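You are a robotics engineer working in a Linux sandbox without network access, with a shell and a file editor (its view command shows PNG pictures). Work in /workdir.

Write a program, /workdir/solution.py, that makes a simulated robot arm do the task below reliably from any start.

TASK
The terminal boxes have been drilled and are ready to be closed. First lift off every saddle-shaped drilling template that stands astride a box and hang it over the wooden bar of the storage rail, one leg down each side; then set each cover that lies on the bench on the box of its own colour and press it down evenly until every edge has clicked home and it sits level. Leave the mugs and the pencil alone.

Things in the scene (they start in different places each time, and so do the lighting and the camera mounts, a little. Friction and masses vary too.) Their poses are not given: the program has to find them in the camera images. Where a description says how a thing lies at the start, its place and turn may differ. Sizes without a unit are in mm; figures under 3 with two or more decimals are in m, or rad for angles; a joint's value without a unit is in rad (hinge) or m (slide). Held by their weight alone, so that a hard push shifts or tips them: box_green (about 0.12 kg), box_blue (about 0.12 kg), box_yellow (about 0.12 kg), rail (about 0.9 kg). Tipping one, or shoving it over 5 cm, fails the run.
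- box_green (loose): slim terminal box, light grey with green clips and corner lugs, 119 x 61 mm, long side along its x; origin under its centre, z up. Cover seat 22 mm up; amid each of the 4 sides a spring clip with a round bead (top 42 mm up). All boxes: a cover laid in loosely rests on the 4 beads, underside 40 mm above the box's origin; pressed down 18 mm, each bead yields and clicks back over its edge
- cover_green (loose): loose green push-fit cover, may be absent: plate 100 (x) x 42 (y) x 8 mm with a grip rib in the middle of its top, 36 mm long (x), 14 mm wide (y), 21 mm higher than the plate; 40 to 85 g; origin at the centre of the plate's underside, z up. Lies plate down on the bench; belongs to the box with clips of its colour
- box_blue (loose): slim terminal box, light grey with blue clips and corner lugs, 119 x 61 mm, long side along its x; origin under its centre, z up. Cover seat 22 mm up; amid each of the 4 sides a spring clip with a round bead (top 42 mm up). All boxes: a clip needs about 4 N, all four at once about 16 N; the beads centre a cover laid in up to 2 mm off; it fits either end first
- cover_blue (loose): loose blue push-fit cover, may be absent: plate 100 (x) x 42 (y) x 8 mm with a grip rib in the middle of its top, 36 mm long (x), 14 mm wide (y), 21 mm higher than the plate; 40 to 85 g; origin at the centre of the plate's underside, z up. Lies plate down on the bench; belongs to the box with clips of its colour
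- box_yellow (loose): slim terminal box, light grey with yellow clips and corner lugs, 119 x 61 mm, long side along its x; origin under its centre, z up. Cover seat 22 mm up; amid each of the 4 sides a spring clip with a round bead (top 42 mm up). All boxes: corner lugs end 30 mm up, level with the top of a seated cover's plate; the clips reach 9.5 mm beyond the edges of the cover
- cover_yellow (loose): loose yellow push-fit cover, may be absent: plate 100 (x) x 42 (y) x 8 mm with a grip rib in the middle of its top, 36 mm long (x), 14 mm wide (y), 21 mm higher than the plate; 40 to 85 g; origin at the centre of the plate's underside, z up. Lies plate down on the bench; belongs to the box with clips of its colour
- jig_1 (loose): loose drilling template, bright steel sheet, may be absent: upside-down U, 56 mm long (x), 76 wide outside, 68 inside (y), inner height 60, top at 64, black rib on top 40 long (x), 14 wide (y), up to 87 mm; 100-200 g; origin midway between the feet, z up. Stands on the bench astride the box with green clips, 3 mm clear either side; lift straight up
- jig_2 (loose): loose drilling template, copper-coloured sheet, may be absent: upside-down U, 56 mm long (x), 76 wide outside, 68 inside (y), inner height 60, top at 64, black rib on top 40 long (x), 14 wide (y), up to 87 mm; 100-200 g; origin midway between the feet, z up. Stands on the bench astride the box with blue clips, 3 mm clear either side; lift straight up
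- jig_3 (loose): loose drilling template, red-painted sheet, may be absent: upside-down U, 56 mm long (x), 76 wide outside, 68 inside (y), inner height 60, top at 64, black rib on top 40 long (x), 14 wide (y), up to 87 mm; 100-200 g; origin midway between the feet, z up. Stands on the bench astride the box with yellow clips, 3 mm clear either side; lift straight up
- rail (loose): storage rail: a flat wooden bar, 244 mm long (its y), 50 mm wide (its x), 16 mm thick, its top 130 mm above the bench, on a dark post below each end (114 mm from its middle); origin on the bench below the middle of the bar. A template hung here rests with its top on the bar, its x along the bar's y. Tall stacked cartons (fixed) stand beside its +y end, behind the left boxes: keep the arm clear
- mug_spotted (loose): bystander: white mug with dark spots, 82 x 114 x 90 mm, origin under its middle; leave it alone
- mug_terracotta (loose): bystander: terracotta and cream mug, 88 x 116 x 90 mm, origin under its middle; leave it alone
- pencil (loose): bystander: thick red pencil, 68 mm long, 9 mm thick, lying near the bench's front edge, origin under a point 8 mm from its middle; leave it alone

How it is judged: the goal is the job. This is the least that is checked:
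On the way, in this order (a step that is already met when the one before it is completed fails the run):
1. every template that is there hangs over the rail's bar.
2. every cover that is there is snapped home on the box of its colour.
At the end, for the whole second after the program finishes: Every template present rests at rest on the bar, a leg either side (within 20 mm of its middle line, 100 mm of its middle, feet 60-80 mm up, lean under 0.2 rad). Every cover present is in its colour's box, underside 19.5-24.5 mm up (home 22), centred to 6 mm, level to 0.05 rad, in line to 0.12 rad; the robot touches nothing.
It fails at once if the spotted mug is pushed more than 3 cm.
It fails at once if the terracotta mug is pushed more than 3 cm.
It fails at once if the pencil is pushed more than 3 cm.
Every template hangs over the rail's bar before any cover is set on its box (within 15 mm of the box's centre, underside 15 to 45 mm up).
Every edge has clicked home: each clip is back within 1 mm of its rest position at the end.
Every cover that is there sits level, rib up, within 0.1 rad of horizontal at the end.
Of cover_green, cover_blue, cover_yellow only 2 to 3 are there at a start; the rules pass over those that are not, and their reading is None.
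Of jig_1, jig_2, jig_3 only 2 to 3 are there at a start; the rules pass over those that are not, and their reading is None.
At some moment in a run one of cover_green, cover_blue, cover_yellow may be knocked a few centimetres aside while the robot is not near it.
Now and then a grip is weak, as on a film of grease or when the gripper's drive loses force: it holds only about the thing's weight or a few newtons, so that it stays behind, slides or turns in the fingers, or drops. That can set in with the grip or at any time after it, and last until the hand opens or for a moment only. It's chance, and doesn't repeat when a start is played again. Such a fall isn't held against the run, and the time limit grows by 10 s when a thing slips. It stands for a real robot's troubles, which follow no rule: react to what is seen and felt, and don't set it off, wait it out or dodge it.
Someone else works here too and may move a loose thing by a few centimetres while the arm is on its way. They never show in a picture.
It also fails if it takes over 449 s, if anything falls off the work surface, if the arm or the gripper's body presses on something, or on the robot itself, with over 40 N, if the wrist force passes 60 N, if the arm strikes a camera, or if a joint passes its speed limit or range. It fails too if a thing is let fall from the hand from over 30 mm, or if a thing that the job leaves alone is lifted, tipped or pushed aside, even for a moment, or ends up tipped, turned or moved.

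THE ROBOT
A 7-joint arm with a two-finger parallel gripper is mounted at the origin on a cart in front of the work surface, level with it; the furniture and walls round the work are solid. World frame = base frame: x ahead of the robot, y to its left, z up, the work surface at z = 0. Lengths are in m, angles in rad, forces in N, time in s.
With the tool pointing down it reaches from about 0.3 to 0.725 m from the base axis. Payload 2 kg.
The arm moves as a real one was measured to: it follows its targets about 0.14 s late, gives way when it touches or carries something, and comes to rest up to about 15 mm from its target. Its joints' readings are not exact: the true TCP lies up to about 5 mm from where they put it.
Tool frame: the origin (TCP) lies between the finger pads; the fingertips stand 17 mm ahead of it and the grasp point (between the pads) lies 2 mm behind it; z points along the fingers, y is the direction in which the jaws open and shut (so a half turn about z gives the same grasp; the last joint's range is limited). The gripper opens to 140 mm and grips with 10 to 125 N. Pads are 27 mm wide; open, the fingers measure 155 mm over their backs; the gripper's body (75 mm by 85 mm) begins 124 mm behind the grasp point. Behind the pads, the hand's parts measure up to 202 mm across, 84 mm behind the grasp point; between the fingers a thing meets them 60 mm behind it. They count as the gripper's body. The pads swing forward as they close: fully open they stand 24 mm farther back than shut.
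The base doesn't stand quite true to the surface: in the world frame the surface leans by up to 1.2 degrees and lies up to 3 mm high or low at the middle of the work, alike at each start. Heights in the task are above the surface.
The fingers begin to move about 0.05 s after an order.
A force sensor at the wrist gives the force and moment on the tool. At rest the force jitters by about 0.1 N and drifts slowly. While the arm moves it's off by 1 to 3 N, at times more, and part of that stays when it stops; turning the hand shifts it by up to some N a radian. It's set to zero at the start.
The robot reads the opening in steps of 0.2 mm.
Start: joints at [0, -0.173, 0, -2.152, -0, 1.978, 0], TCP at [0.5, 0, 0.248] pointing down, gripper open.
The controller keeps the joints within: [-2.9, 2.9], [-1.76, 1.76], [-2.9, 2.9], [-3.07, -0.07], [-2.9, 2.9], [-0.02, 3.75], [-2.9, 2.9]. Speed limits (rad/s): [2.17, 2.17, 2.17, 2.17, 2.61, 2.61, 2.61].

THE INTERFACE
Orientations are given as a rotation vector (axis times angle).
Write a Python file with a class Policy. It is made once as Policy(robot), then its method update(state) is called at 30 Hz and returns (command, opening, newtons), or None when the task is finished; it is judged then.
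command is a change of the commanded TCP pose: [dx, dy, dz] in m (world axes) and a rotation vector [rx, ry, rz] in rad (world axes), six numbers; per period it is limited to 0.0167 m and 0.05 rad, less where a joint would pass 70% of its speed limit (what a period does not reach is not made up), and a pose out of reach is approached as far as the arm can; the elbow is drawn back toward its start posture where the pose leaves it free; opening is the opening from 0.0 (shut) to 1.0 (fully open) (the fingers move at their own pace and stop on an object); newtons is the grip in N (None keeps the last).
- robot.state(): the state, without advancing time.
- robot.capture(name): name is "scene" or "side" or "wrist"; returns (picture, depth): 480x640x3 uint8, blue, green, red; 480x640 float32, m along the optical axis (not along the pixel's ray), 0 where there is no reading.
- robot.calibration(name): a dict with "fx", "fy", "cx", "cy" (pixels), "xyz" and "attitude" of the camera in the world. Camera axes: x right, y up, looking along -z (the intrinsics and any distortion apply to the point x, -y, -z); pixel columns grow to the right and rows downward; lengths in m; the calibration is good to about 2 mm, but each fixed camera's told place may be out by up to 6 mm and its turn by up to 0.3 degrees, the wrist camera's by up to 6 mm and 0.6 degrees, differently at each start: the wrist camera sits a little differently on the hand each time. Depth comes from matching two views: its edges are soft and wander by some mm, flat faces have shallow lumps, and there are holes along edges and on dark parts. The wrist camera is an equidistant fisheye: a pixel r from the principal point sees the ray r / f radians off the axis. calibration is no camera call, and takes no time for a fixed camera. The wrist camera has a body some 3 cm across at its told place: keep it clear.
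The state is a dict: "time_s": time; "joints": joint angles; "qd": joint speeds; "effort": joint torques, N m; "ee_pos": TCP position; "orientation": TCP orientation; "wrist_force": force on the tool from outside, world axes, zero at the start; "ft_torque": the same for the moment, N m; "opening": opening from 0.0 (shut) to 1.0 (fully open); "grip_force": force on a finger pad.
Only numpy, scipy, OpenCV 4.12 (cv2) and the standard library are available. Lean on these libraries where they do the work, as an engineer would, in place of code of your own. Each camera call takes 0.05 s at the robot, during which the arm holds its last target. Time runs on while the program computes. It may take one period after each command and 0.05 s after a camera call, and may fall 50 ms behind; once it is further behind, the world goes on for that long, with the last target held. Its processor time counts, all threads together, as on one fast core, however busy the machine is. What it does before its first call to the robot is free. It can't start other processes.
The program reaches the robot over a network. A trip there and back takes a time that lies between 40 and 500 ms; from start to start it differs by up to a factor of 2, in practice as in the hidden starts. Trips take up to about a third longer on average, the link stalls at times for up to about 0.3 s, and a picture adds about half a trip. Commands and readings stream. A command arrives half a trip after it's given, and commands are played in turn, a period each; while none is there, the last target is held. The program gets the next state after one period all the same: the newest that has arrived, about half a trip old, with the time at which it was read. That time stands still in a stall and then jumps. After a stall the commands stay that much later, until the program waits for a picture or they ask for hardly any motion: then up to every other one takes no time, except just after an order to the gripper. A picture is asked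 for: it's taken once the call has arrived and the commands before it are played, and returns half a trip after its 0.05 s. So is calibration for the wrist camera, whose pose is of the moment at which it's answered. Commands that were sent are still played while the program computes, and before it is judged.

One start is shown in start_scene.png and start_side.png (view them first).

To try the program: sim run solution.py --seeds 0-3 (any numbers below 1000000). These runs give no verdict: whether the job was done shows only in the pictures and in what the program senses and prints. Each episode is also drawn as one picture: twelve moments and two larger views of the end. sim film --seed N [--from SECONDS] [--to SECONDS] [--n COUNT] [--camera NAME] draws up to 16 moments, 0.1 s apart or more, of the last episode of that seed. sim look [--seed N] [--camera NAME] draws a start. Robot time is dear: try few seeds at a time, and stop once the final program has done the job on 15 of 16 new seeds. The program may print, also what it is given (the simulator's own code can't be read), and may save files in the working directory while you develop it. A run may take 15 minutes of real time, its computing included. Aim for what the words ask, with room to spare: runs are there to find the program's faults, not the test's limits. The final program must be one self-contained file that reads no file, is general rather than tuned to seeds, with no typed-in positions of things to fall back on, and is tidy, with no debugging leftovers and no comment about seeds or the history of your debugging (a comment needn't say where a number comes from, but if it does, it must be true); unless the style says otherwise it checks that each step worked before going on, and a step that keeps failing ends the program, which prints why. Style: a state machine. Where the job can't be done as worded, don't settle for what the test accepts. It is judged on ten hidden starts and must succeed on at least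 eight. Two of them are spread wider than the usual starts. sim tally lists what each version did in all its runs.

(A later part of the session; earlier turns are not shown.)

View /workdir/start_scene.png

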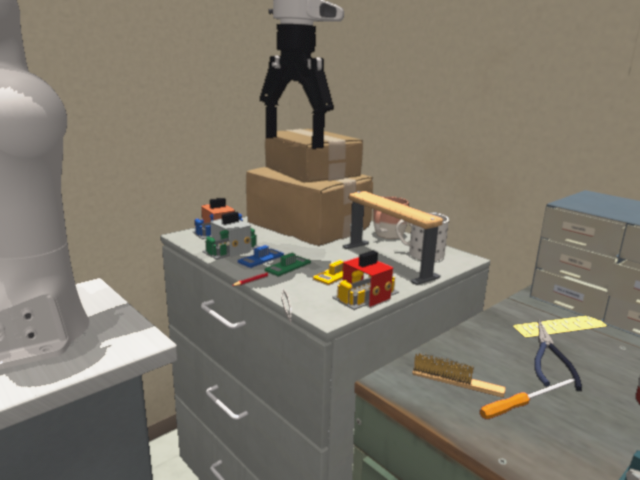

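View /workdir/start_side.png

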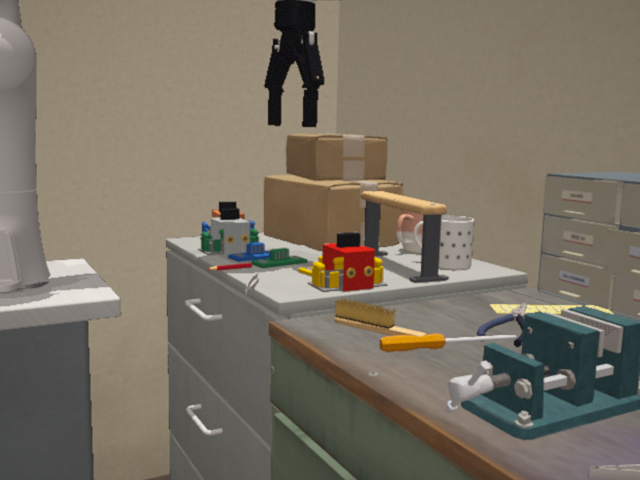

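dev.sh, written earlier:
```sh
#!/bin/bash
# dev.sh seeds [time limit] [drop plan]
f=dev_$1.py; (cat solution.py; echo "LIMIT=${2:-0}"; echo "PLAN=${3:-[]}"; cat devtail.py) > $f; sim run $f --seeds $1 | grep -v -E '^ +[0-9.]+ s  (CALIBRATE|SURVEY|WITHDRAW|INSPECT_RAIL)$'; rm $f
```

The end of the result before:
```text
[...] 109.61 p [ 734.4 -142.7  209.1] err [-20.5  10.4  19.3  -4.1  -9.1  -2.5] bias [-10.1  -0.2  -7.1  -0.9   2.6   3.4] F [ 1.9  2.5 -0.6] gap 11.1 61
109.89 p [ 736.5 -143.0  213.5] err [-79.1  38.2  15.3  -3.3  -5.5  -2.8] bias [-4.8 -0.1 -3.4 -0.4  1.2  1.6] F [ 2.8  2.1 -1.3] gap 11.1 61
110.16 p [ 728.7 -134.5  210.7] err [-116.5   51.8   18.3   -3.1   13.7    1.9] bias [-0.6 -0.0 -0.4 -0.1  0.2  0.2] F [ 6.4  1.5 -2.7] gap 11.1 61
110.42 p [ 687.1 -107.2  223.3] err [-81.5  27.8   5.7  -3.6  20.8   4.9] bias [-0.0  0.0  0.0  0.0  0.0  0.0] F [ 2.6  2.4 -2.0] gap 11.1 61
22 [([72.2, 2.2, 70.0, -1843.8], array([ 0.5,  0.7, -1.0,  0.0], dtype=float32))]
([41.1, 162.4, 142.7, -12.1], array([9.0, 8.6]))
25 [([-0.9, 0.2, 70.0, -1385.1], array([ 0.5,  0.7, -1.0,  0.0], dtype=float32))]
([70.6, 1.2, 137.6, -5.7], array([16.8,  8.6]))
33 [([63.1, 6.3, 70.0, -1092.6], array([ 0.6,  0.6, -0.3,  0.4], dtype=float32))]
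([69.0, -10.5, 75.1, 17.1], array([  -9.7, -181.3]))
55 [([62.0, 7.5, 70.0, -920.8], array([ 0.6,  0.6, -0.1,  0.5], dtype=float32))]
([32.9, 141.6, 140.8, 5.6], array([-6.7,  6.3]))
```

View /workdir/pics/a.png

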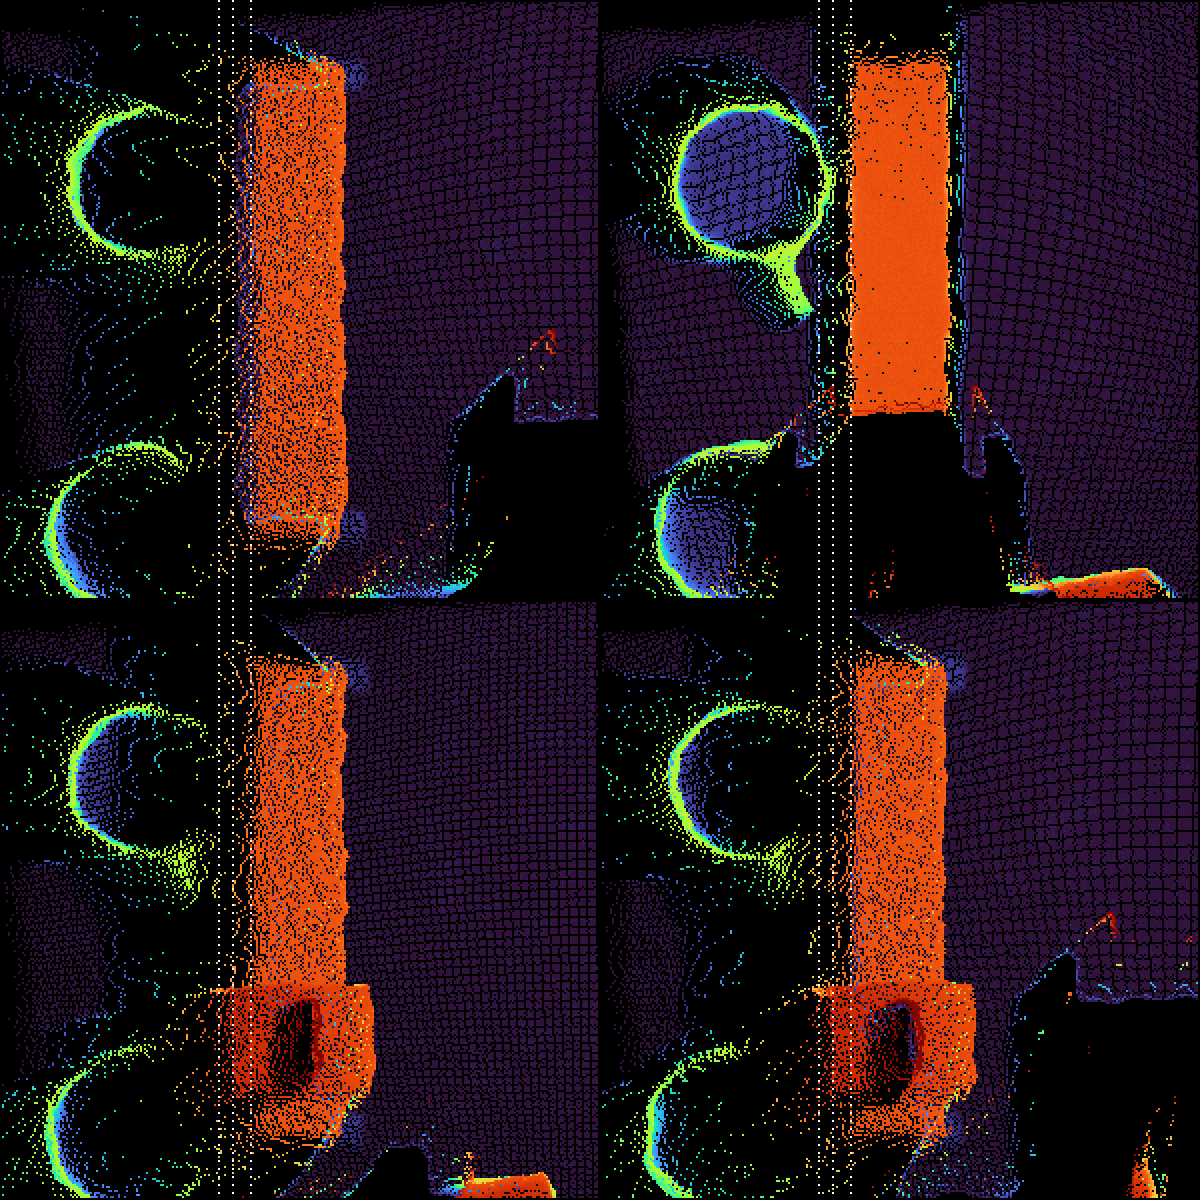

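```bash
cd /workdir && wc -l solution.py && sed -n 1,700p solution.py
```

```bash
cd /workdir && cat dev.sh devtail.py extra16.py an.py; ls; ls pics | head -80
```

```text
1311 solution.py
"""Hang the drilling templates on the rail, then snap every cover on to its box.

All things are found with the wrist camera. Poses are 4x4 matrices. The bench frame has
its z = 0 on the work surface; the hand frame is the tool frame with z turned to point up.
"""
from collections import Counter, deque, namedtuple
from contextlib import suppress
from enum import Enum, auto

import cv2
import numpy as np
from scipy.ndimage import map_coordinates
from scipy.optimize import least_squares, minimize
from scipy.spatial import cKDTree
from scipy.spatial.transform import Rotation

RATE = 30
TIME_LIMIT = 440.0
MAX_FAILURES, MAX_TRIES = 5, 8

# Arm
LINKS = ((0, 0.333, 0), (0, 0, -1), (0, 0.316, 1), (0.0825, 0, 1),      # length, offset, quarter twists
         (-0.0825, 0.384, -1), (0, 0, 1), (0.088, 0, 1))
FLANGE_REACH, TCP_REACH = 0.12, 0.334
JOINT_STIFFNESS = np.array([35, 38, 41, 20, 36, 25, 11.7])
FLANGE_STIFFNESS = np.array([370, 370, 370, 12, 12, 12])
JOINT_FRICTION = np.array([0, 1.2, 0, 0.8, 0.25, 0.3, 0.33])   # as far as it is made up for

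# Gripper
FULL_OPENING = 0.140
TIP = 0.017                 # fingertips below the TCP, jaws nearly shut
PAD_WIDTH = 0.027
PAD_THICKNESS = 0.0075
LOOK_OPENING = 0.060
HAND_BLOCKS = ((-0.017, 0.040, 0.014, 0.040), (0.040, 0.230, 0.019, 0.070),     # bottom, top, half x, half y
               (0.120, 0.330, 0.042, 0.046))
GRIP_FORCE = 60.0
PRESS_HOME, PRESS_LIMIT = 19.0, 31.0

# Things
COLOURS = ("green", "blue", "yellow")
LEAST_COUNT = 2             # of templates, and of covers
RIB_WIDTH = 0.014
SEAT = 0.022                # underside of a cover that is home
LOOSE = 0.040               # underside of a cover that rests on the beads
COVER_CLEARANCE = 0.055     # underside of a cover that is carried
BEAD_HEIGHT, BEAD_RADIUS, BEAD_HALF_AXIS = 0.036, 0.006, 0.008
END_BEAD, SIDE_BEAD = 0.0535, 0.0245
LUG_TOP = 0.030
BAR_TOP = 0.130
HUNG_FEET = 0.070
SLOT_PITCH = 0.070
ROCK = 0.36                 # lean from which a template rocks back on to its feet
RIGHTING_YAW = 1.13         # the hand leans away from this direction, clear of cartons and rail

# A shape is a stack of level faces: (height, tolerance, [(x, y, length, width), ...]).
Face = namedtuple("Face", "height tolerance patches")
TEMPLATE = (Face(0.064, 0.005, [(0, 0, 0.056, 0.076)]), Face(0.086, 0.006, [(0, 0, 0.040, 0.014)]))
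COVER = (Face(0.008, 0.004, [(0, 0, 0.100, 0.042)]), Face(0.028, 0.006, [(0, 0, 0.036, 0.014)]))
BOX = (Face(0.039, 0.006, [(s * END_BEAD, 0, 0.011, 0.026) for s in (-1, 1)]
            + [(0, s * SIDE_BEAD, 0.026, 0.011) for s in (-1, 1)]),)
BAR = (Face(0.129, 0.0035, [(0, 0, 0.238, 0.046)]),)   # less its edges, which blur against the bench
# A toppled template, with x pointing from its feet to its rib.
ON_SIDE = (Face(0.076, 0.007, [(0, 0, 0.064, 0.056)]), Face(0.046, 0.007, [(0.0435, 0, 0.023, 0.040)]))
ON_END = (Face(0.052, 0.012, [(0.030, 0, 0.006, 0.076), (0, -0.036, 0.064, 0.006), (0, 0.036, 0.064, 0.006)]),
          Face(0.048, 0.008, [(0.0435, 0, 0.023, 0.014)]))

WORKSPACE = (np.array([0.30, -0.42]), np.array([0.82, 0.42]))
FLIP = np.diag([1.0, -1.0, -1.0, 1.0])
inv = np.linalg.inv


# ---------------------------------------------------------------- geometry

def pose(position=(0, 0, 0), rotvec=(0, 0, 0)):
    matrix = np.eye(4)
    matrix[:3, :3] = Rotation.from_rotvec(rotvec).as_matrix()
    matrix[:3, 3] = position
    return matrix


def flat(x=0.0, y=0.0, z=0.0, yaw=0.0):
    return pose((x, y, z), (0, 0, yaw))


def yaw_of(matrix):
    return np.arctan2(matrix[1, 0], matrix[0, 0])


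def facing(matrix, yaw):
    """The pose or its half turn, whichever points nearer to the yaw."""
    return matrix if np.cos(yaw_of(matrix) - yaw) >= 0 else matrix @ flat(yaw=np.pi)


def at_height(matrix, z):
    return flat(matrix[0, 3], matrix[1, 3], z, yaw_of(matrix))


def lean_of(matrix):
    return np.arccos(min(matrix[2, 2], 1.0))


def apart(a, b):
    return np.linalg.norm(a[:2, 3] - b[:2, 3])


def transform(matrix, points):
    return points @ matrix[:3, :3].T + matrix[:3, 3]


def difference(a, b):
    """Shift and turn, in world axes, that take pose b to pose a."""
    turn = Rotation.from_matrix(a[:3, :3] @ b[:3, :3].T).as_rotvec()
    return np.r_[a[:3, 3] - b[:3, 3], turn]


def displaced(matrix, change):
    result = pose(matrix[:3, 3] + change[:3], change[3:])
    result[:3, :3] = result[:3, :3] @ matrix[:3, :3]
    return result


def unit(vectors):
    return vectors / np.linalg.norm(vectors, axis=-1, keepdims=True)


def hand_pose(state):
    return pose(state["ee_pos"], state["orientation"]) @ FLIP


# ---------------------------------------------------------------- camera

class Camera:
    """The wrist fisheye and its place on the hand."""

    def __init__(self, calibration, hand):
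        self.focal = np.array([calibration["fx"], calibration["fy"]])
        self.centre = np.array([calibration["cx"], calibration["cy"]])
        self.mount = inv(hand) @ pose(calibration["xyz"], calibration["attitude"])
        self.white_balance = np.ones(3)
        angles = (np.dstack(np.meshgrid(np.arange(640), np.arange(480))) - self.centre) / self.focal
        off_axis = np.maximum(np.linalg.norm(angles, axis=2, keepdims=True), 1e-9)
        self.rays = np.dstack([angles * np.tan(off_axis) / off_axis * (1, -1), -np.ones((480, 640))])

    def project(self, points):
        across = points[..., :2] * (1, -1)
        radius = np.maximum(np.linalg.norm(across, axis=-1, keepdims=True), 1e-9)
        return self.centre + self.focal * across * np.arctan2(radius, -points[..., 2:]) / radius

    def calibrate(self, shots):
        """Correct the mount from the fingertips' outlines in (picture, opening) pairs."""
        def corrected(p):
            return pose(p[:3], (0, 0, p[3])) @ self.mount

        def pixels(p, points):
            return self.project(transform(inv(corrected(p)), points))

        outlines = [fingertip_outline(opening) for _, opening in shots]
        images = [-np.sqrt(picture.max(axis=2).astype(np.float32)) for picture, _ in shots]

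        def contrast(p):
            return sum(np.sum(sample(image, pixels(p, points - 0.001 * normals))
                              - sample(image, pixels(p, points + 0.001 * normals)))
                       for image, (points, normals) in zip(images, outlines))

        shifts = np.arange(-0.010, 0.0101, 0.001)
        best = max((np.array([x, y, z, 0.0]) for x in shifts for y in shifts for z in (-0.004, 0, 0.004)),
                   key=contrast)
        points = np.vstack([points for points, _ in outlines])
        for reach in (4, 2.5):
            found = [find_edges(-picture.max(axis=2).astype(np.float32), pixels(best, spots),
                                pixels(best, spots + 0.001 * normals), reach)
                     for (picture, _), (spots, normals) in zip(shots, outlines)]
            edges, across, strength = (np.concatenate(column) for column in zip(*found))
            good = strength > 8
            best, misfit = fit_edges(lambda p: pixels(p, points[good]), best, edges[good], across[good],
                                     (0.02, 0.02, 0.02, 0.02))
        if good.mean() < 0.5 or misfit > 0.7:
            return False
        self.mount = corrected(best)
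        return True


def fingertip_outline(opening):
    """Points on the fingertips' silhouette and their outward normals, in the hand frame."""
    link, pivot = 0.100, 0.005
    z = -TIP + link - np.sqrt(link ** 2 - (opening / 2 - pivot) ** 2)
    near, rows = -PAD_WIDTH / 2, []
    for side in (-1, 1):
        inner, outer = side * opening / 2, side * (opening / 2 + PAD_THICKNESS)
        rows += [(near, inner + side * t, z, -1, 0, 0) for t in np.linspace(0.002, 0.0055, 8)]
        rows += [(near + t, inner, z, 0, -side, 0) for t in np.linspace(0.002, 0.016, 8)]
        rows += [(near, outer, z + t, 0, side, 0) for t in np.linspace(0.006, 0.025, 8)]
    rows = np.array(rows)
    return rows[:, :3], rows[:, 3:]


def sample(image, pixels):
    return map_coordinates(image, [pixels[..., 1], pixels[..., 0]], order=1, mode="nearest")


def find_edges(image, pixels, outward, reach):
    """The steepest fall of the image on the way from each pixel towards its outward point."""
    along = unit(outward - pixels)
    steps = np.arange(-reach - 1.0, reach + 1.01, 0.25)
    profile = sample(image, pixels[:, None] + steps[:, None] * along[:, None])
    fall, steps = profile[:, :-8] - profile[:, 8:], steps[4:-4]
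    peak = fall.argmax(axis=1)
    weight = np.maximum(fall - 0.6 * fall.max(axis=1, keepdims=True), 1e-6)
    weight *= np.abs(steps - steps[peak, None]) <= 1.5
    offset = (weight * steps).sum(axis=1) / weight.sum(axis=1)
    strength = fall.max(axis=1) * ((peak > 0) & (peak < len(steps) - 1))
    return pixels + offset[:, None] * along, along, strength


def fit_edges(pixels_of, start, edges, along, spread):
    """Fit a model's outline to edge pixels; returns its parameters and the median misfit."""
    def misfits(p):
        swelling = p[-1]
        return np.r_[np.sum((pixels_of(p[:-1]) - edges) * along, axis=1) + swelling,
                     (p[:-1] - start) / spread * 0.3, swelling]

    fit = least_squares(misfits, np.r_[start, 0.0], loss="soft_l1", f_scale=0.3, x_scale=np.r_[spread, 1.0])
    return fit.x[:-1], np.median(np.abs(fit.fun[:len(edges)]))


class View:
    """One picture from the wrist, with its points and its colour classes."""

    CLASSES = {"green": (50, 95, 45), "blue": (100, 125, 80), "yellow": (16, 35, 70)}   # hues, least saturation
    CHROMA = {"green": (-0.3, 1, -0.7), "blue": (1, -0.3, -0.7), "yellow": (-1, 0.5, 0.5)}

    def __init__(self, camera, picture, depth, hand):
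        self.camera, self.picture, self.hand = camera, picture, hand
        self.eye = hand @ camera.mount
        self.valid = depth > 0
        self.points = (camera.rays * depth[..., None]).astype(np.float32)
        self.balanced = cv2.transform(picture, np.diag(camera.white_balance))
        hue, saturation, value = cv2.split(cv2.cvtColor(self.balanced, cv2.COLOR_BGR2HSV))
        self.dark = value < 35
        self.colours = {name: (hue >= low) & (hue <= high) & (saturation > least) & ~self.dark
                        for name, (low, high, least) in self.CLASSES.items()}

    def chroma(self, colour):
        return self.balanced.astype(np.float32) @ np.float32(self.CHROMA[colour])

    def bench(self, expected, band):
        """The bench frame, fitted to the points within the band around the expected one."""
        points = transform(self.eye, self.points[::4, ::4][self.valid[::4, ::4]])
        near = np.linalg.norm(points[:, :2] - self.eye[:2, 3], axis=1) < 0.25
        points = points[near & np.all((points[:, :2] > WORKSPACE[0]) & (points[:, :2] < WORKSPACE[1]), axis=1)]
        height = transform(inv(expected), points)[:, 2]
        points, height = points[np.abs(height) < band], height[np.abs(height) < band]
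        if len(points) < 300:
            return expected
        design = np.c_[points[:, :2], np.ones(len(points))]
        misfit = height - np.median(height)
        for limit in (0.006, 0.004, 0.003, 0.002, 0.0015, 0.0015):
            keep = np.abs(misfit) < limit
            plane = np.linalg.lstsq(design[keep], points[keep, 2], rcond=None)[0]
            misfit = points[:, 2] - design @ plane
        return pose((0, 0, plane[2]), (plane[1], -plane[0], 0))


# ---------------------------------------------------------------- finding things

Match = namedtuple("Match", "pose agreement seen rib_agreement rib_seen")


def grown(mask, pixels):
    return cv2.dilate(mask.astype(np.uint8), np.ones((2 * pixels + 1,) * 2, np.uint8)) > 0


def outside(face, xy):
    """How far points lie outside a face; negative on it."""
    return np.min([np.max(np.abs(xy - (x, y)) - (length / 2, width / 2), axis=-1)
                   for x, y, length, width in face.patches], axis=0)


def grid(low, high, step):
    return np.dstack(np.meshgrid(np.arange(low[0], high[0], step), np.arange(low[1], high[1], step)))


def radius_of(shape):
    return max(np.hypot(abs(x) + length / 2, abs(y) + width / 2)
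               for face in shape for x, y, length, width in face.patches)


class Scan:
    """A view expressed in a frame on whose xy plane things are sought."""

    def __init__(self, view, frame):
        self.view, self.frame = view, frame
        self.eye = inv(frame) @ view.eye
        self.to_camera = inv(self.eye)
        self.points = transform(self.eye.astype(np.float32), view.points)
        self.height = self.points[..., 2]

    def project(self, points):
        return self.view.camera.project(transform(self.to_camera, points))

    def evidence(self, face, base, colour, xy):
        """On a grid: 1 where the face's height is met, -1 where the ray passes it, 0 if hidden."""
        above = self.height - base - face.height
        hit, miss = np.abs(above) <= face.tolerance, above < -face.tolerance
        if colour:
            for other in COLOURS:
                if other != colour:
                    miss |= hit & self.view.colours[other]
            hit &= self.view.colours[colour]
        labels = (hit.astype(np.float32) - miss) * self.view.valid
        pixels = self.project(np.dstack([xy, np.full(xy.shape[:2], base + face.height)]))
        return cv2.remap(labels, pixels.astype(np.float32), None, cv2.INTER_LINEAR)

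    def search(self, shape, base=0.0, colour=None, near=None, within=0.07, count=1):
        """The best placings of a shape, in the whole workspace or near a pose."""
        step, radius = 0.002, radius_of(shape)
        low, high = WORKSPACE if near is None else (near[:2, 3] - within - radius, near[:2, 3] + within + radius)
        xy = grid(low, high, step)
        layers = [self.evidence(face, base, colour, xy) for face in shape]
        layers = [np.maximum(layer, 0.5 * layer) for layer in layers]
        half = np.ceil(radius / step) * step
        local = grid((-half, -half), (half + step / 2,) * 2, step)
        best, best_yaw = np.full(xy.shape[:2], -np.inf, np.float32), np.zeros(xy.shape[:2])
        sweep = np.pi if shape in (ON_SIDE, ON_END) else np.pi / 2
        for yaw in np.arange(-sweep, sweep, min(0.13, 0.008 / radius)):
            turned = local @ flat(yaw=yaw)[:2, :2]
            score = sum(cv2.filter2D(layer, -1, np.float32(outside(face, turned) < 0), borderType=cv2.BORDER_CONSTANT)
                        for layer, face in zip(layers, shape))
            best_yaw[score > best] = yaw
            best = np.maximum(best, score)
        if near is not None:
            best[np.linalg.norm(xy - near[:2, 3], axis=2) > within] = -np.inf
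        matches = []
        for _ in range(count):
            cell = np.unravel_index(best.argmax(), best.shape)
            matches.append(self.refine(shape, flat(*xy[cell], base, best_yaw[cell]), colour))
            best[np.linalg.norm(xy - xy[cell], axis=2) < 0.05] = -np.inf
< truncated lines 340-404 >
        """The barest patch of bench for a footprint, not far off and with room for the hand."""
        step = np.array(size) / 40
        xy = grid(WORKSPACE[0] / step, WORKSPACE[1] / step, 1) * step
        bare = self.evidence(Face(0.0, 0.0025, []), 0.0, None, xy) > 0.5
        if vacated is not None:
            bare |= np.linalg.norm(xy - vacated[:2, 3], axis=2) < 0.052
        bare = cv2.morphologyEx(np.uint8(bare), cv2.MORPH_CLOSE, np.ones((3, 3), np.uint8))
        room = cv2.distanceTransform(bare, cv2.DIST_C, 3) / 20
        score = np.minimum(room, 1.3) - np.linalg.norm(xy - near[:2, 3], axis=2)
        score[cKDTree(obstacles[:, :2]).query(xy, distance_upper_bound=0.09)[0] < 0.09] = -np.inf
        return flat(*xy[np.unravel_index(score.argmax(), score.shape)])

    def trace(self, outline_of, start, colour, hidden, yaw_spread=0.02):
        """Fit a coloured outline to the picture's edges; None if it does not fit."""
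        image, hidden = self.view.chroma(colour), grown(hidden | self.view.dark, 3).astype(np.float32)
        placing = start
        for reach in (4, 2.5, 2):
            points, normals = outline_of(transform(inv(placing), self.eye[:3, 3]))
            pixels = self.project(transform(placing, points))
            edges, along, strength = find_edges(
                image, pixels, self.project(transform(placing, points + 0.001 * normals)), reach)
            good = (strength > 8) & (sample(hidden, pixels) == 0)
            if good.sum() < 15:
                return None
            change, misfit = fit_edges(
                lambda p: self.project(transform(start @ flat(p[0], p[1], 0, p[2]), points[good])),
                np.zeros(3), edges[good], along[good], (0.003, 0.003, yaw_spread))
            placing = start @ flat(change[0], change[1], 0, change[2])
        return placing if misfit < 0.5 else None

    def trace_box(self, start, colour, yaw_spread=0.02):
        return self.trace(box_outline, start, colour, self.view.valid & (self.height > LOOSE + 0.008), yaw_spread)

    def tall_points(self):
        """Points in the workspace that stand higher than any template on the bench."""
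        x, _, z = np.moveaxis(transform(self.view.camera.mount, self.view.points), 2, 0)
        own = grown(self.view.dark | (self.view.valid & (z > -0.025) & (np.abs(x) < 0.05)), 10)
        points = self.points[self.view.valid & ~own & (self.height > 0.10)][::4]
        return points[np.all((points[:, :2] > WORKSPACE[0]) & (points[:, :2] < WORKSPACE[1]), axis=1)]

    def plate_heights(self, box):
        """Heights of the four quarters of whatever covers a box; NaN where it is hidden."""
        x, y, z = transform(inv(box), self.points[self.view.valid & (self.height < 0.065)]).T
        quarters = [z[(np.abs(x - cx) < 0.009) & (np.abs(y - cy) < 0.006)]
                    for cx in (-0.033, 0.033) for cy in (-0.008, 0.008)]
        return np.array([np.median(z) if len(z) > 15 else np.nan for z in quarters])


def is_sound(match, shape):
    """Colour vouches for a cover, so that less of it needs to be seen."""
    return match.agreement > 0.5 and match.seen > (0.12 if shape is COVER else 0.3) and match.rib_agreement > -0.1


def flat_patches(points, radius):
    """(centre, normal) of the upward flat patches that are not much larger than the radius, largest first."""
    def plane(group):
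        centre = group.mean(axis=0)
        spread, axes = np.linalg.eigh(np.cov((group - centre).T))
        return centre, axes[:, 0] * np.sign(axes[2, 0]), np.sqrt(np.abs(spread))

    patches, used = [], np.zeros(len(points), bool)
    tree = cKDTree(points)
    for seed in range(0, len(points), max(len(points) // 400, 1)):
        group = points[tree.query_ball_point(points[seed], 0.010)]
        if used[seed] or len(group) < 12:
            continue
        centre, normal, spread = plane(group)
        if normal[2] < 0.7 or spread[0] > 0.001 or spread[1] < 0.003:
            continue
        for reach in (0.02, radius, 1.3 * radius, 1.3 * radius):
            around = np.array(tree.query_ball_point(centre, reach))
            members = around[np.abs((points[around] - centre) @ normal) < 0.0015]
            if len(members) < 12:
                break
            centre, normal, spread = plane(points[members])
        if len(members) > 40 and normal[2] > 0.7 and spread[1] > 0.006 and used[members].mean() < 0.5:
            patches.append((len(members), centre, normal))
        used[members] = True
    return [(centre, normal) for _, centre, normal in sorted(patches, key=lambda patch: -patch[0])]


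def box_outline(eye):
    """Silhouette points and normals of a box's beads and side lugs, seen from the eye."""
    points, normals = [], []

    def clear_of_stem(spot, normal):
        sight = eye - spot
        return sight[:2] @ normal[:2] / sight[2] * BEAD_HEIGHT < 0.0035

    for x, y in ((-END_BEAD, 0), (END_BEAD, 0), (0, -SIDE_BEAD), (0, SIDE_BEAD)):
        centre, axis = np.array([x, y, BEAD_HEIGHT]), np.array([x == 0, y == 0, 0], float)
        sight = unit(eye - centre)
        across = unit(np.cross(sight, axis))
        ahead = np.cross(across, sight)
        rim = [(t, side * across) for side in (-1, 1) for t in np.linspace(-1, 1, 7)]
        rim += [(end, np.cos(a) * side * across + np.sin(a) * end * ahead)
                for side in (-1, 1) for end in (-1, 1) for a in (0.5, 0.8, 1.0)]
        for t, normal in rim:
            if clear_of_stem(centre, normal):
                points.append(centre + t * BEAD_HALF_AXIS * axis + BEAD_RADIUS * normal)
                normals.append(normal)
    for x in np.outer((-1, 1), np.linspace(0.032, 0.042, 4)).ravel():
        for y in (-SIDE_BEAD, SIDE_BEAD):
            side = np.sign(y - eye[1])
            points.append((x, y + side * 0.0015, LUG_TOP))
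            normals.append((0, side, 0))
    return np.array(points), np.array(normals, float)


def cover_outline(eye):
    """Silhouette points and normals of the half of a cover's plate that is nearer the eye."""
    top, (_, _, length, width) = COVER[0].height, COVER[0].patches[0]
    rows = [(-length / 2, y, 0 if eye[0] < -length / 2 else top, -1, 0, 0) for y in np.linspace(-0.018, 0.018, 15)]
    rows += [(x, side * width / 2, 0 if side * eye[1] > width / 2 else top, 0, side, 0)
             for side in (-1, 1) for x in np.linspace(-0.046, -0.005, 15)]
    rows = np.array(rows)
    return rows[:, :3], rows[:, 3:]


def find_held(view, shape, colour=None):
    """Pose of the thing between the pads in the hand frame, or None. It may have slid or swung."""
    top, (_, _, length, width) = shape[0].height, shape[0].patches[0]
    mask = view.valid & (view.colours[colour] if colour else ~view.dark)
    x, y, z = transform(view.camera.mount, view.points[mask]).T
    keep = ((x > -length / 2 + 0.003) & (x < 0.01) & (np.abs(y) < width / 2 - 0.003) & (z > -0.055) & (z < 0.005)
            & ((x < -0.023) | (np.abs(y) > 0.022)))
    x, z = x[keep], z[keep]
    if len(x) < 100:
        return None
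    levels = np.arange(-0.045, -0.012, 0.001)
    _, slope, level = max((np.sum(np.abs(z - slope * x - level) < 0.0012), slope, level)
                          for slope in np.arange(-0.6, 0.61, 0.04) for level in levels)
    for _ in range(2):
        keep = np.abs(z - slope * x - level) < 0.0015
        if keep.sum() < 100:
            return None
        slope, level = np.polyfit(x[keep], z[keep], 1)
    if abs(slope) < 0.04:
        slope, level = 0.0, np.median(z[keep])
    frame = pose((0, 0, level), (0, -np.arctan(slope), 0)) @ flat(z=-top)
    scan = Scan(view, view.hand @ frame)
    match = scan.refine(shape[:1], np.eye(4), colour)
    if match.agreement < 0.3:
        return None
    centred = flat(x=match.pose[0, 3])
    traced = scan.trace(cover_outline, centred, colour, view.dark) if colour else None
    return frame @ (centred if traced is None else traced)


def sag(held, shape):
    """How far a held thing's plate is below the fingertips."""
    return -(held @ flat(z=shape[0].height))[2, 3] - TIP


# ---------------------------------------------------------------- arm

class StepFailed(Exception):
    """A step did not work; the state machine withdraws and takes stock."""


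def friction_model(joints):
    """The joint motion per hand motion, and the lead of the target per joint torque."""
    frame, axes, origins = np.eye(4), [], []
    for (length, offset, twist), angle in zip(LINKS, joints):
        frame = frame @ pose((length, 0, 0), (twist * np.pi / 2, 0, 0)) @ flat(z=offset, yaw=angle)
        axes.append(frame[:3, 2])
        origins.append(frame[:3, 3])
    tcp, flange = (np.c_[np.cross(axes, frame[:3, 3] + reach * frame[:3, 2] - origins), axes].T
                   for reach in (TCP_REACH, FLANGE_REACH))
    stiffness = np.diag(JOINT_STIFFNESS) + flange.T * FLANGE_STIFFNESS @ flange
    return np.linalg.pinv(tcp), tcp @ inv(stiffness)


class Arm:
    """Motions, as generators of commands. The target leads the wanted pose by what each joint's
    friction takes in the way that it last went, and by a bias that is trimmed from the readings."""

    ALL_AXES = np.array([1, 1, 1, 0.35, 0.35, 1.0])
    BUT_HEIGHT = ALL_AXES * (1, 1, 0, 1, 1, 1)
    NO_AXES = np.zeros(6)
    TRIM_GAIN = 0.55                                    # share of the error per lag
    TRIM_ERROR = np.array([0.004] * 3 + [0.015] * 3)    # greater errors count as this much
    REVERSAL = 0.0015                                   # joint travel over which its friction turns round
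    RESPONSE = 0.19                                     # the arm's own lag

    def __init__(self, state, trip):
        self.state, self.trip = state, trip
        self.wanted = self.aim = self.target = hand_pose(state)
        self.bias, self.sliding = np.zeros(6), np.zeros(7)
        self.opening, self.holding = FULL_OPENING, False
        self.stale = self.backlog = 0       # periods without a new reading; periods lost in stalls
        self.history = deque(maxlen=3 * RATE)
        self.recent = deque([self.wanted], maxlen=6)
        self.forces = deque([state["wrist_force"]], maxlen=4)
        self.catch_up(state)

    def sense(self, state):
        self.stale = 0 if state["time_s"] > self.state["time_s"] else self.stale + 1
        self.backlog = max(self.backlog, self.stale - 1)
        self.state = state
        if not self.stale:
            self.recent.append(hand_pose(state))
            self.forces.append(state["wrist_force"])

    def catch_up(self, state):
        """After a call to the camera every command has been played."""
        self.sense(state)
        self.stale = self.backlog = 0
        self.history.extend([(self.wanted, self.ALL_AXES)] * self.history.maxlen)

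    @property
    def lag(self):
        """The time from a command to the reading of its effect."""
        return self.trip + self.RESPONSE + self.backlog / RATE

    @property
    def hand(self):
        return self.recent[-1]

    @property
    def force(self):
        return np.mean(self.forces, axis=0)

    @property
    def gap(self):
        return self.state["opening"] * FULL_OPENING

    def tick(self, axes=NO_AXES):
        """One period; on the given axes the bias is trimmed against the tracking error."""
        if self.holding and self.gap < RIB_WIDTH / 2:
            self.holding = False
            raise StepFailed("the thing slipped out of the fingers")
        if self.stale < 2:
            due, due_axes = self.history[-min(round(self.lag * RATE), len(self.history))]
            error = np.clip(difference(due, self.hand), -self.TRIM_ERROR, self.TRIM_ERROR)
            self.bias = self.bias + np.minimum(axes, due_axes) * error * self.TRIM_GAIN / self.lag / RATE
        self.history.append((self.wanted, axes))
        aim = displaced(self.wanted, self.bias)
        to_joints, lead = friction_model(self.state["joints"])
        self.sliding = np.clip(self.sliding + to_joints @ difference(aim, self.aim) / self.REVERSAL, -1, 1)
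        self.aim, target = aim, displaced(aim, lead @ (JOINT_FRICTION * self.sliding))
        command, self.target = difference(target, self.target), target
        yield command, self.opening / FULL_OPENING, GRIP_FORCE

    def wait(self, seconds, axes=NO_AXES):
        for _ in range(round(seconds * RATE)):
            yield from self.tick(axes)

    def is_still(self, distance):
        change = difference(self.recent[-1], self.recent[0])
        return self.stale < 2 and np.linalg.norm(change * (1, 1, 1, 0.2, 0.2, 0.2)) < distance

    def come_to_rest(self):
        yield from self.wait(self.lag)
        for _ in range(2 * RATE):
            if self.is_still(0.0005):
                return
            yield from self.tick()

    def move(self, goal, speed=0.25, turn_speed=1.2, axes=NO_AXES):
        """A smooth straight move. Without trimmed axes the bias fades on the way."""
        start, bias = self.wanted, self.bias
        change = difference(goal, start)
        distance, angle = np.linalg.norm(change[:3]), np.linalg.norm(change[3:])
        seconds = max(np.pi / 2 * max(distance / speed, angle / turn_speed), 2.5 * np.sqrt(distance), 0.1)
        for share in (1 - np.cos(np.linspace(0, np.pi, int(seconds * RATE) + 1)[1:])) / 2:
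            self.wanted = displaced(start, share * change)
            if not axes.any():
                self.bias = bias * (1 - share * min(distance / 0.03 + angle / 0.1, 1))
            yield from self.tick(axes)

    def settle(self, distance, angle, patience=6.0):
        """Trim until the hand rests at the wanted pose; returns whether it got there."""
        yield from self.wait(self.lag, self.ALL_AXES)
        for _ in range(round(patience * RATE)):
            error = difference(self.wanted, self.hand)
            if (np.linalg.norm(error[:2]) < distance and abs(error[2]) < distance + 0.001
                    and np.abs(error[3:]).max() < angle and self.is_still(distance)):
                return True
            yield from self.tick(self.ALL_AXES)
        return False

    def creep(self, down, speed):
        """One period of a guarded descent, which halts while the readings stall."""
        if self.stale < 2:
            self.wanted = displaced(self.wanted, np.r_[down * speed / RATE, 0, 0, 0])
        yield from self.tick(self.BUT_HEIGHT)

    def lower(self, goal, down, speed, force):
        """Go down until the hand is at the goal's height or the force is felt; returns the height left."""
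        rest, start = self.force[2], self.wanted[2, 3]
        while self.wanted[2, 3] > goal[2, 3] - 0.015:
            if self.force[2] - rest > force or self.hand[2, 3] - goal[2, 3] < 0.005 * self.lag:
                break
            # Slow at first, where an obstacle is likeliest, and slow at the end.
            limit = speed if start - self.wanted[2, 3] > 0.02 else 0.022
            yield from self.creep(down, np.clip(3 * (self.wanted[2, 3] - goal[2, 3]), 0.005, limit))
```

```text
#!/bin/bash
# dev.sh seeds [time limit] [drop plan]
f=dev_$1.py; (cat solution.py; echo "LIMIT=${2:-0}"; echo "PLAN=${3:-[]}"; cat devtail.py $4) > $f; sim run $f --seeds $1 | grep -v -E '^ +[0-9.]+ s  (CALIBRATE|SURVEY|WITHDRAW|INSPECT_RAIL|MEASURE_BOX|CHECK_COVER|PRESS_COVER|PICK_TEMPLATE|CARRY_TEMPLATE|HANG_TEMPLATE)$'; rm $f


import pickle, os, time
_P = Policy
class Policy(_P):
    def __init__(s, robot):
        s.L=[]; s.V=[]; s.T=[]; s.fired=-1; s.n=0; s.plan=list(PLAN)
        super().__init__(robot)
    def say(s,t):
        s.T.append((s.arm.state['time_s'],t)); super().say(t)
    def look(s,*a,**k):
        yield from super().look(*a,**k)
        v=s.view; d=(-v.points[...,2]*1e4).clip(0,65000).astype(np.uint16)
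        s.V.append(dict(t=s.arm.state['time_s'],im=v.picture,d=d,hand=v.hand,bench=s.bench,mount=s.camera.mount,wb=s.camera.white_balance,last=s.T[-1][1],colour=s.colour,thing=s.thing,held=s.held,rail=s.rail,boxes=dict(s.boxes)))
    def dump(s):
        h=int(s.V[0]['im'].astype(np.int64).sum()%1000000)
        [pickle.dump(s.V[i:i+15],open('data/r_%d_%03d.pkl'%(h,i),'wb')) for i in range(0,len(s.V),15)]; pickle.dump((s.L,len(s.V),s.T),open('data/r_%d.pkl'%h,'wb')); print('LOG data/r_%d.pkl'%h)
    def update(s,st):
        try: r=super().update(st)
        except Exception:
            s.dump(); raise
        if r is not None and s.plan and s.T:
            name=[t for t in s.T if t[1].isupper()][-1]; nm,dt=s.plan[0]
            if name[1]==nm and name[0]>s.fired and st['time_s']-name[0]>dt and s.arm.holding:
                s.plan.pop(0); s.fired=st['time_s']; s.n=8; print('   INJECT drop',nm,dt,(hand_pose(st)[:3,3]*1e3).round())
        if s.n>0 and r is not None: s.n-=1; r=(r[0],0.0175/.14,r[2])
        s.L.append((st,s.arm.wanted,s.arm.bias.copy(),s.arm.opening))
        if r is None or (LIMIT and st['time_s']>LIMIT): s.dump(); return None
        return r
_ib=Policy.is_blocked
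def _blocked(s,hand,margin=.006):
    if not getattr(s,'drawn',0) and lean_of(hand)<.7 and margin>.004: return True
    if lean_of(hand)>.7: s.drawn=1
    return _ib(s,hand,margin)
Policy.is_blocked=_blocked
_pc=Policy.press_cover
def _press(s):
    if getattr(s,'once',0)<2:
        s.once=getattr(s,'once',0)+1; print('   INJECT lay loosely',s.once)
        g=s.boxes[s.colour]@flat(0,0 if s.once==1 else .006,LOOSE+.005)@inv(s.held)
        yield from s.go_exactly(g,.001)
        yield from s.lower(flat(z=-.005)@g,.01,2.5); yield from s.arm.set_jaws(.02); yield from s.rise(.11); return State.CHECK_COVER
    return (yield from _pc(s))
Policy.press_cover=_press
import sys,pickle,numpy as np
from solution import *
np.set_printoptions(suppress=True,linewidth=220,precision=1,floatmode='fixed')
def load(n):
    L,k,T=pickle.load(open('data/r_%s.pkl'%n,'rb'))
    return L,sum((pickle.load(open('data/r_%s_%03d.pkl'%(n,i),'rb')) for i in range(0,k,15)),[]),T
CAL={'fx': 371.64829954431775, 'fy': 371.64829954431775, 'cx': 315.36916215441136, 'cy': 242.39398201471602,'xyz':[0,0,0],'attitude':[0,0,0]}
cam=Camera(CAL,np.eye(4))
def view(v):
    cam.mount=v['mount'];cam.white_balance=v['wb'];w=View(cam,v['im'],v['d'].astype(np.float32)/1e4,v['hand']);return w,Scan(w,v['bench'])
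def S(m): return None if m is None else (np.r_[m[:3,3],yaw_of(m)]*1e3).round(1).tolist()
def M(ms): return [(S(m.pose),round(float(m.agreement),2),round(float(m.seen),2)) for m in ms]
def trace(L,a,b,k=3):
    for st,w,bias,o in [l for l in L if a<=l[0]['time_s']<=b][::k]:
        h=hand_pose(st);print('%6.2f'%st['time_s'],'p',h[:3,3]*1e3,'err',difference(w,h)*1e3,'bias',bias*1e3,'F',st['wrist_force'],'gap %.1f %.0f'%(st['opening']*140,st['grip_force']))
def sheet(V,a,b,f='pics/a.png'):
    T=[]
    for v in V:
        if a<=v['t']<=b:
            t=v['im'].copy();cv2.putText(t,'%.1f %s'%(v['t'],v['last'][:30]),(5,20),0,.7,(0,0,255),2);T.append(t)
    while len(T)%3:T.append(T[0]*0)
    cv2.imwrite(f,np.vstack([np.hstack(T[i:i+3]) for i in range(0,len(T),3)]))
if __name__=='__main__':
    L,V,T=load(sys.argv[1]);a,b=float(sys.argv[3]),float(sys.argv[4])
    if sys.argv[2]=='t':trace(L,a,b,int(sys.argv[5]) if len(sys.argv)>5 else 3)
    else: sheet(V,a,b)
an.py
armsim.py
audit.py
data
dev.py
dev.sh
devtail.py
extra16.py
id.py
kin.py
o5.txt
o6.txt
o7.txt
pics
probe.py
solution.py
start_scene.png
start_side.png
t1.py
t10.py
t11.py
t12.py
t2.py
t3.py
t4.py
t5.py
t6.py
t7.py
t8.py
t9.py
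th.npy
tune.py
v1.py
v2.py
v3.py
v4.py
v5.py
viz.py
a.png
b.png
film_10_1.png
film_11_1.png
film_14_2.png
film_14_3.png
film_14_4.png
film_15_6.png
film_16_5.png
film_17_5.png
film_18_6.png
film_19_7.png
film_22_10.png
film_22_8.png
film_22_9.png
film_28_10.png
film_28_11.png
film_28_12.png
film_28_13.png
film_28_14.png
film_28_15.png
film_29_16.png
film_30_17.png
film_31_11.png
film_8_0.png
film_8_1.png
film_8_2.png
film_8_3.png
film_8_4.png
film_8_5.png
film_8_6.png
film_8_7.png
film_9_1.png
look_1.png
look_2.png
look_3.png
part_0_5.png
part_1_13.png
```

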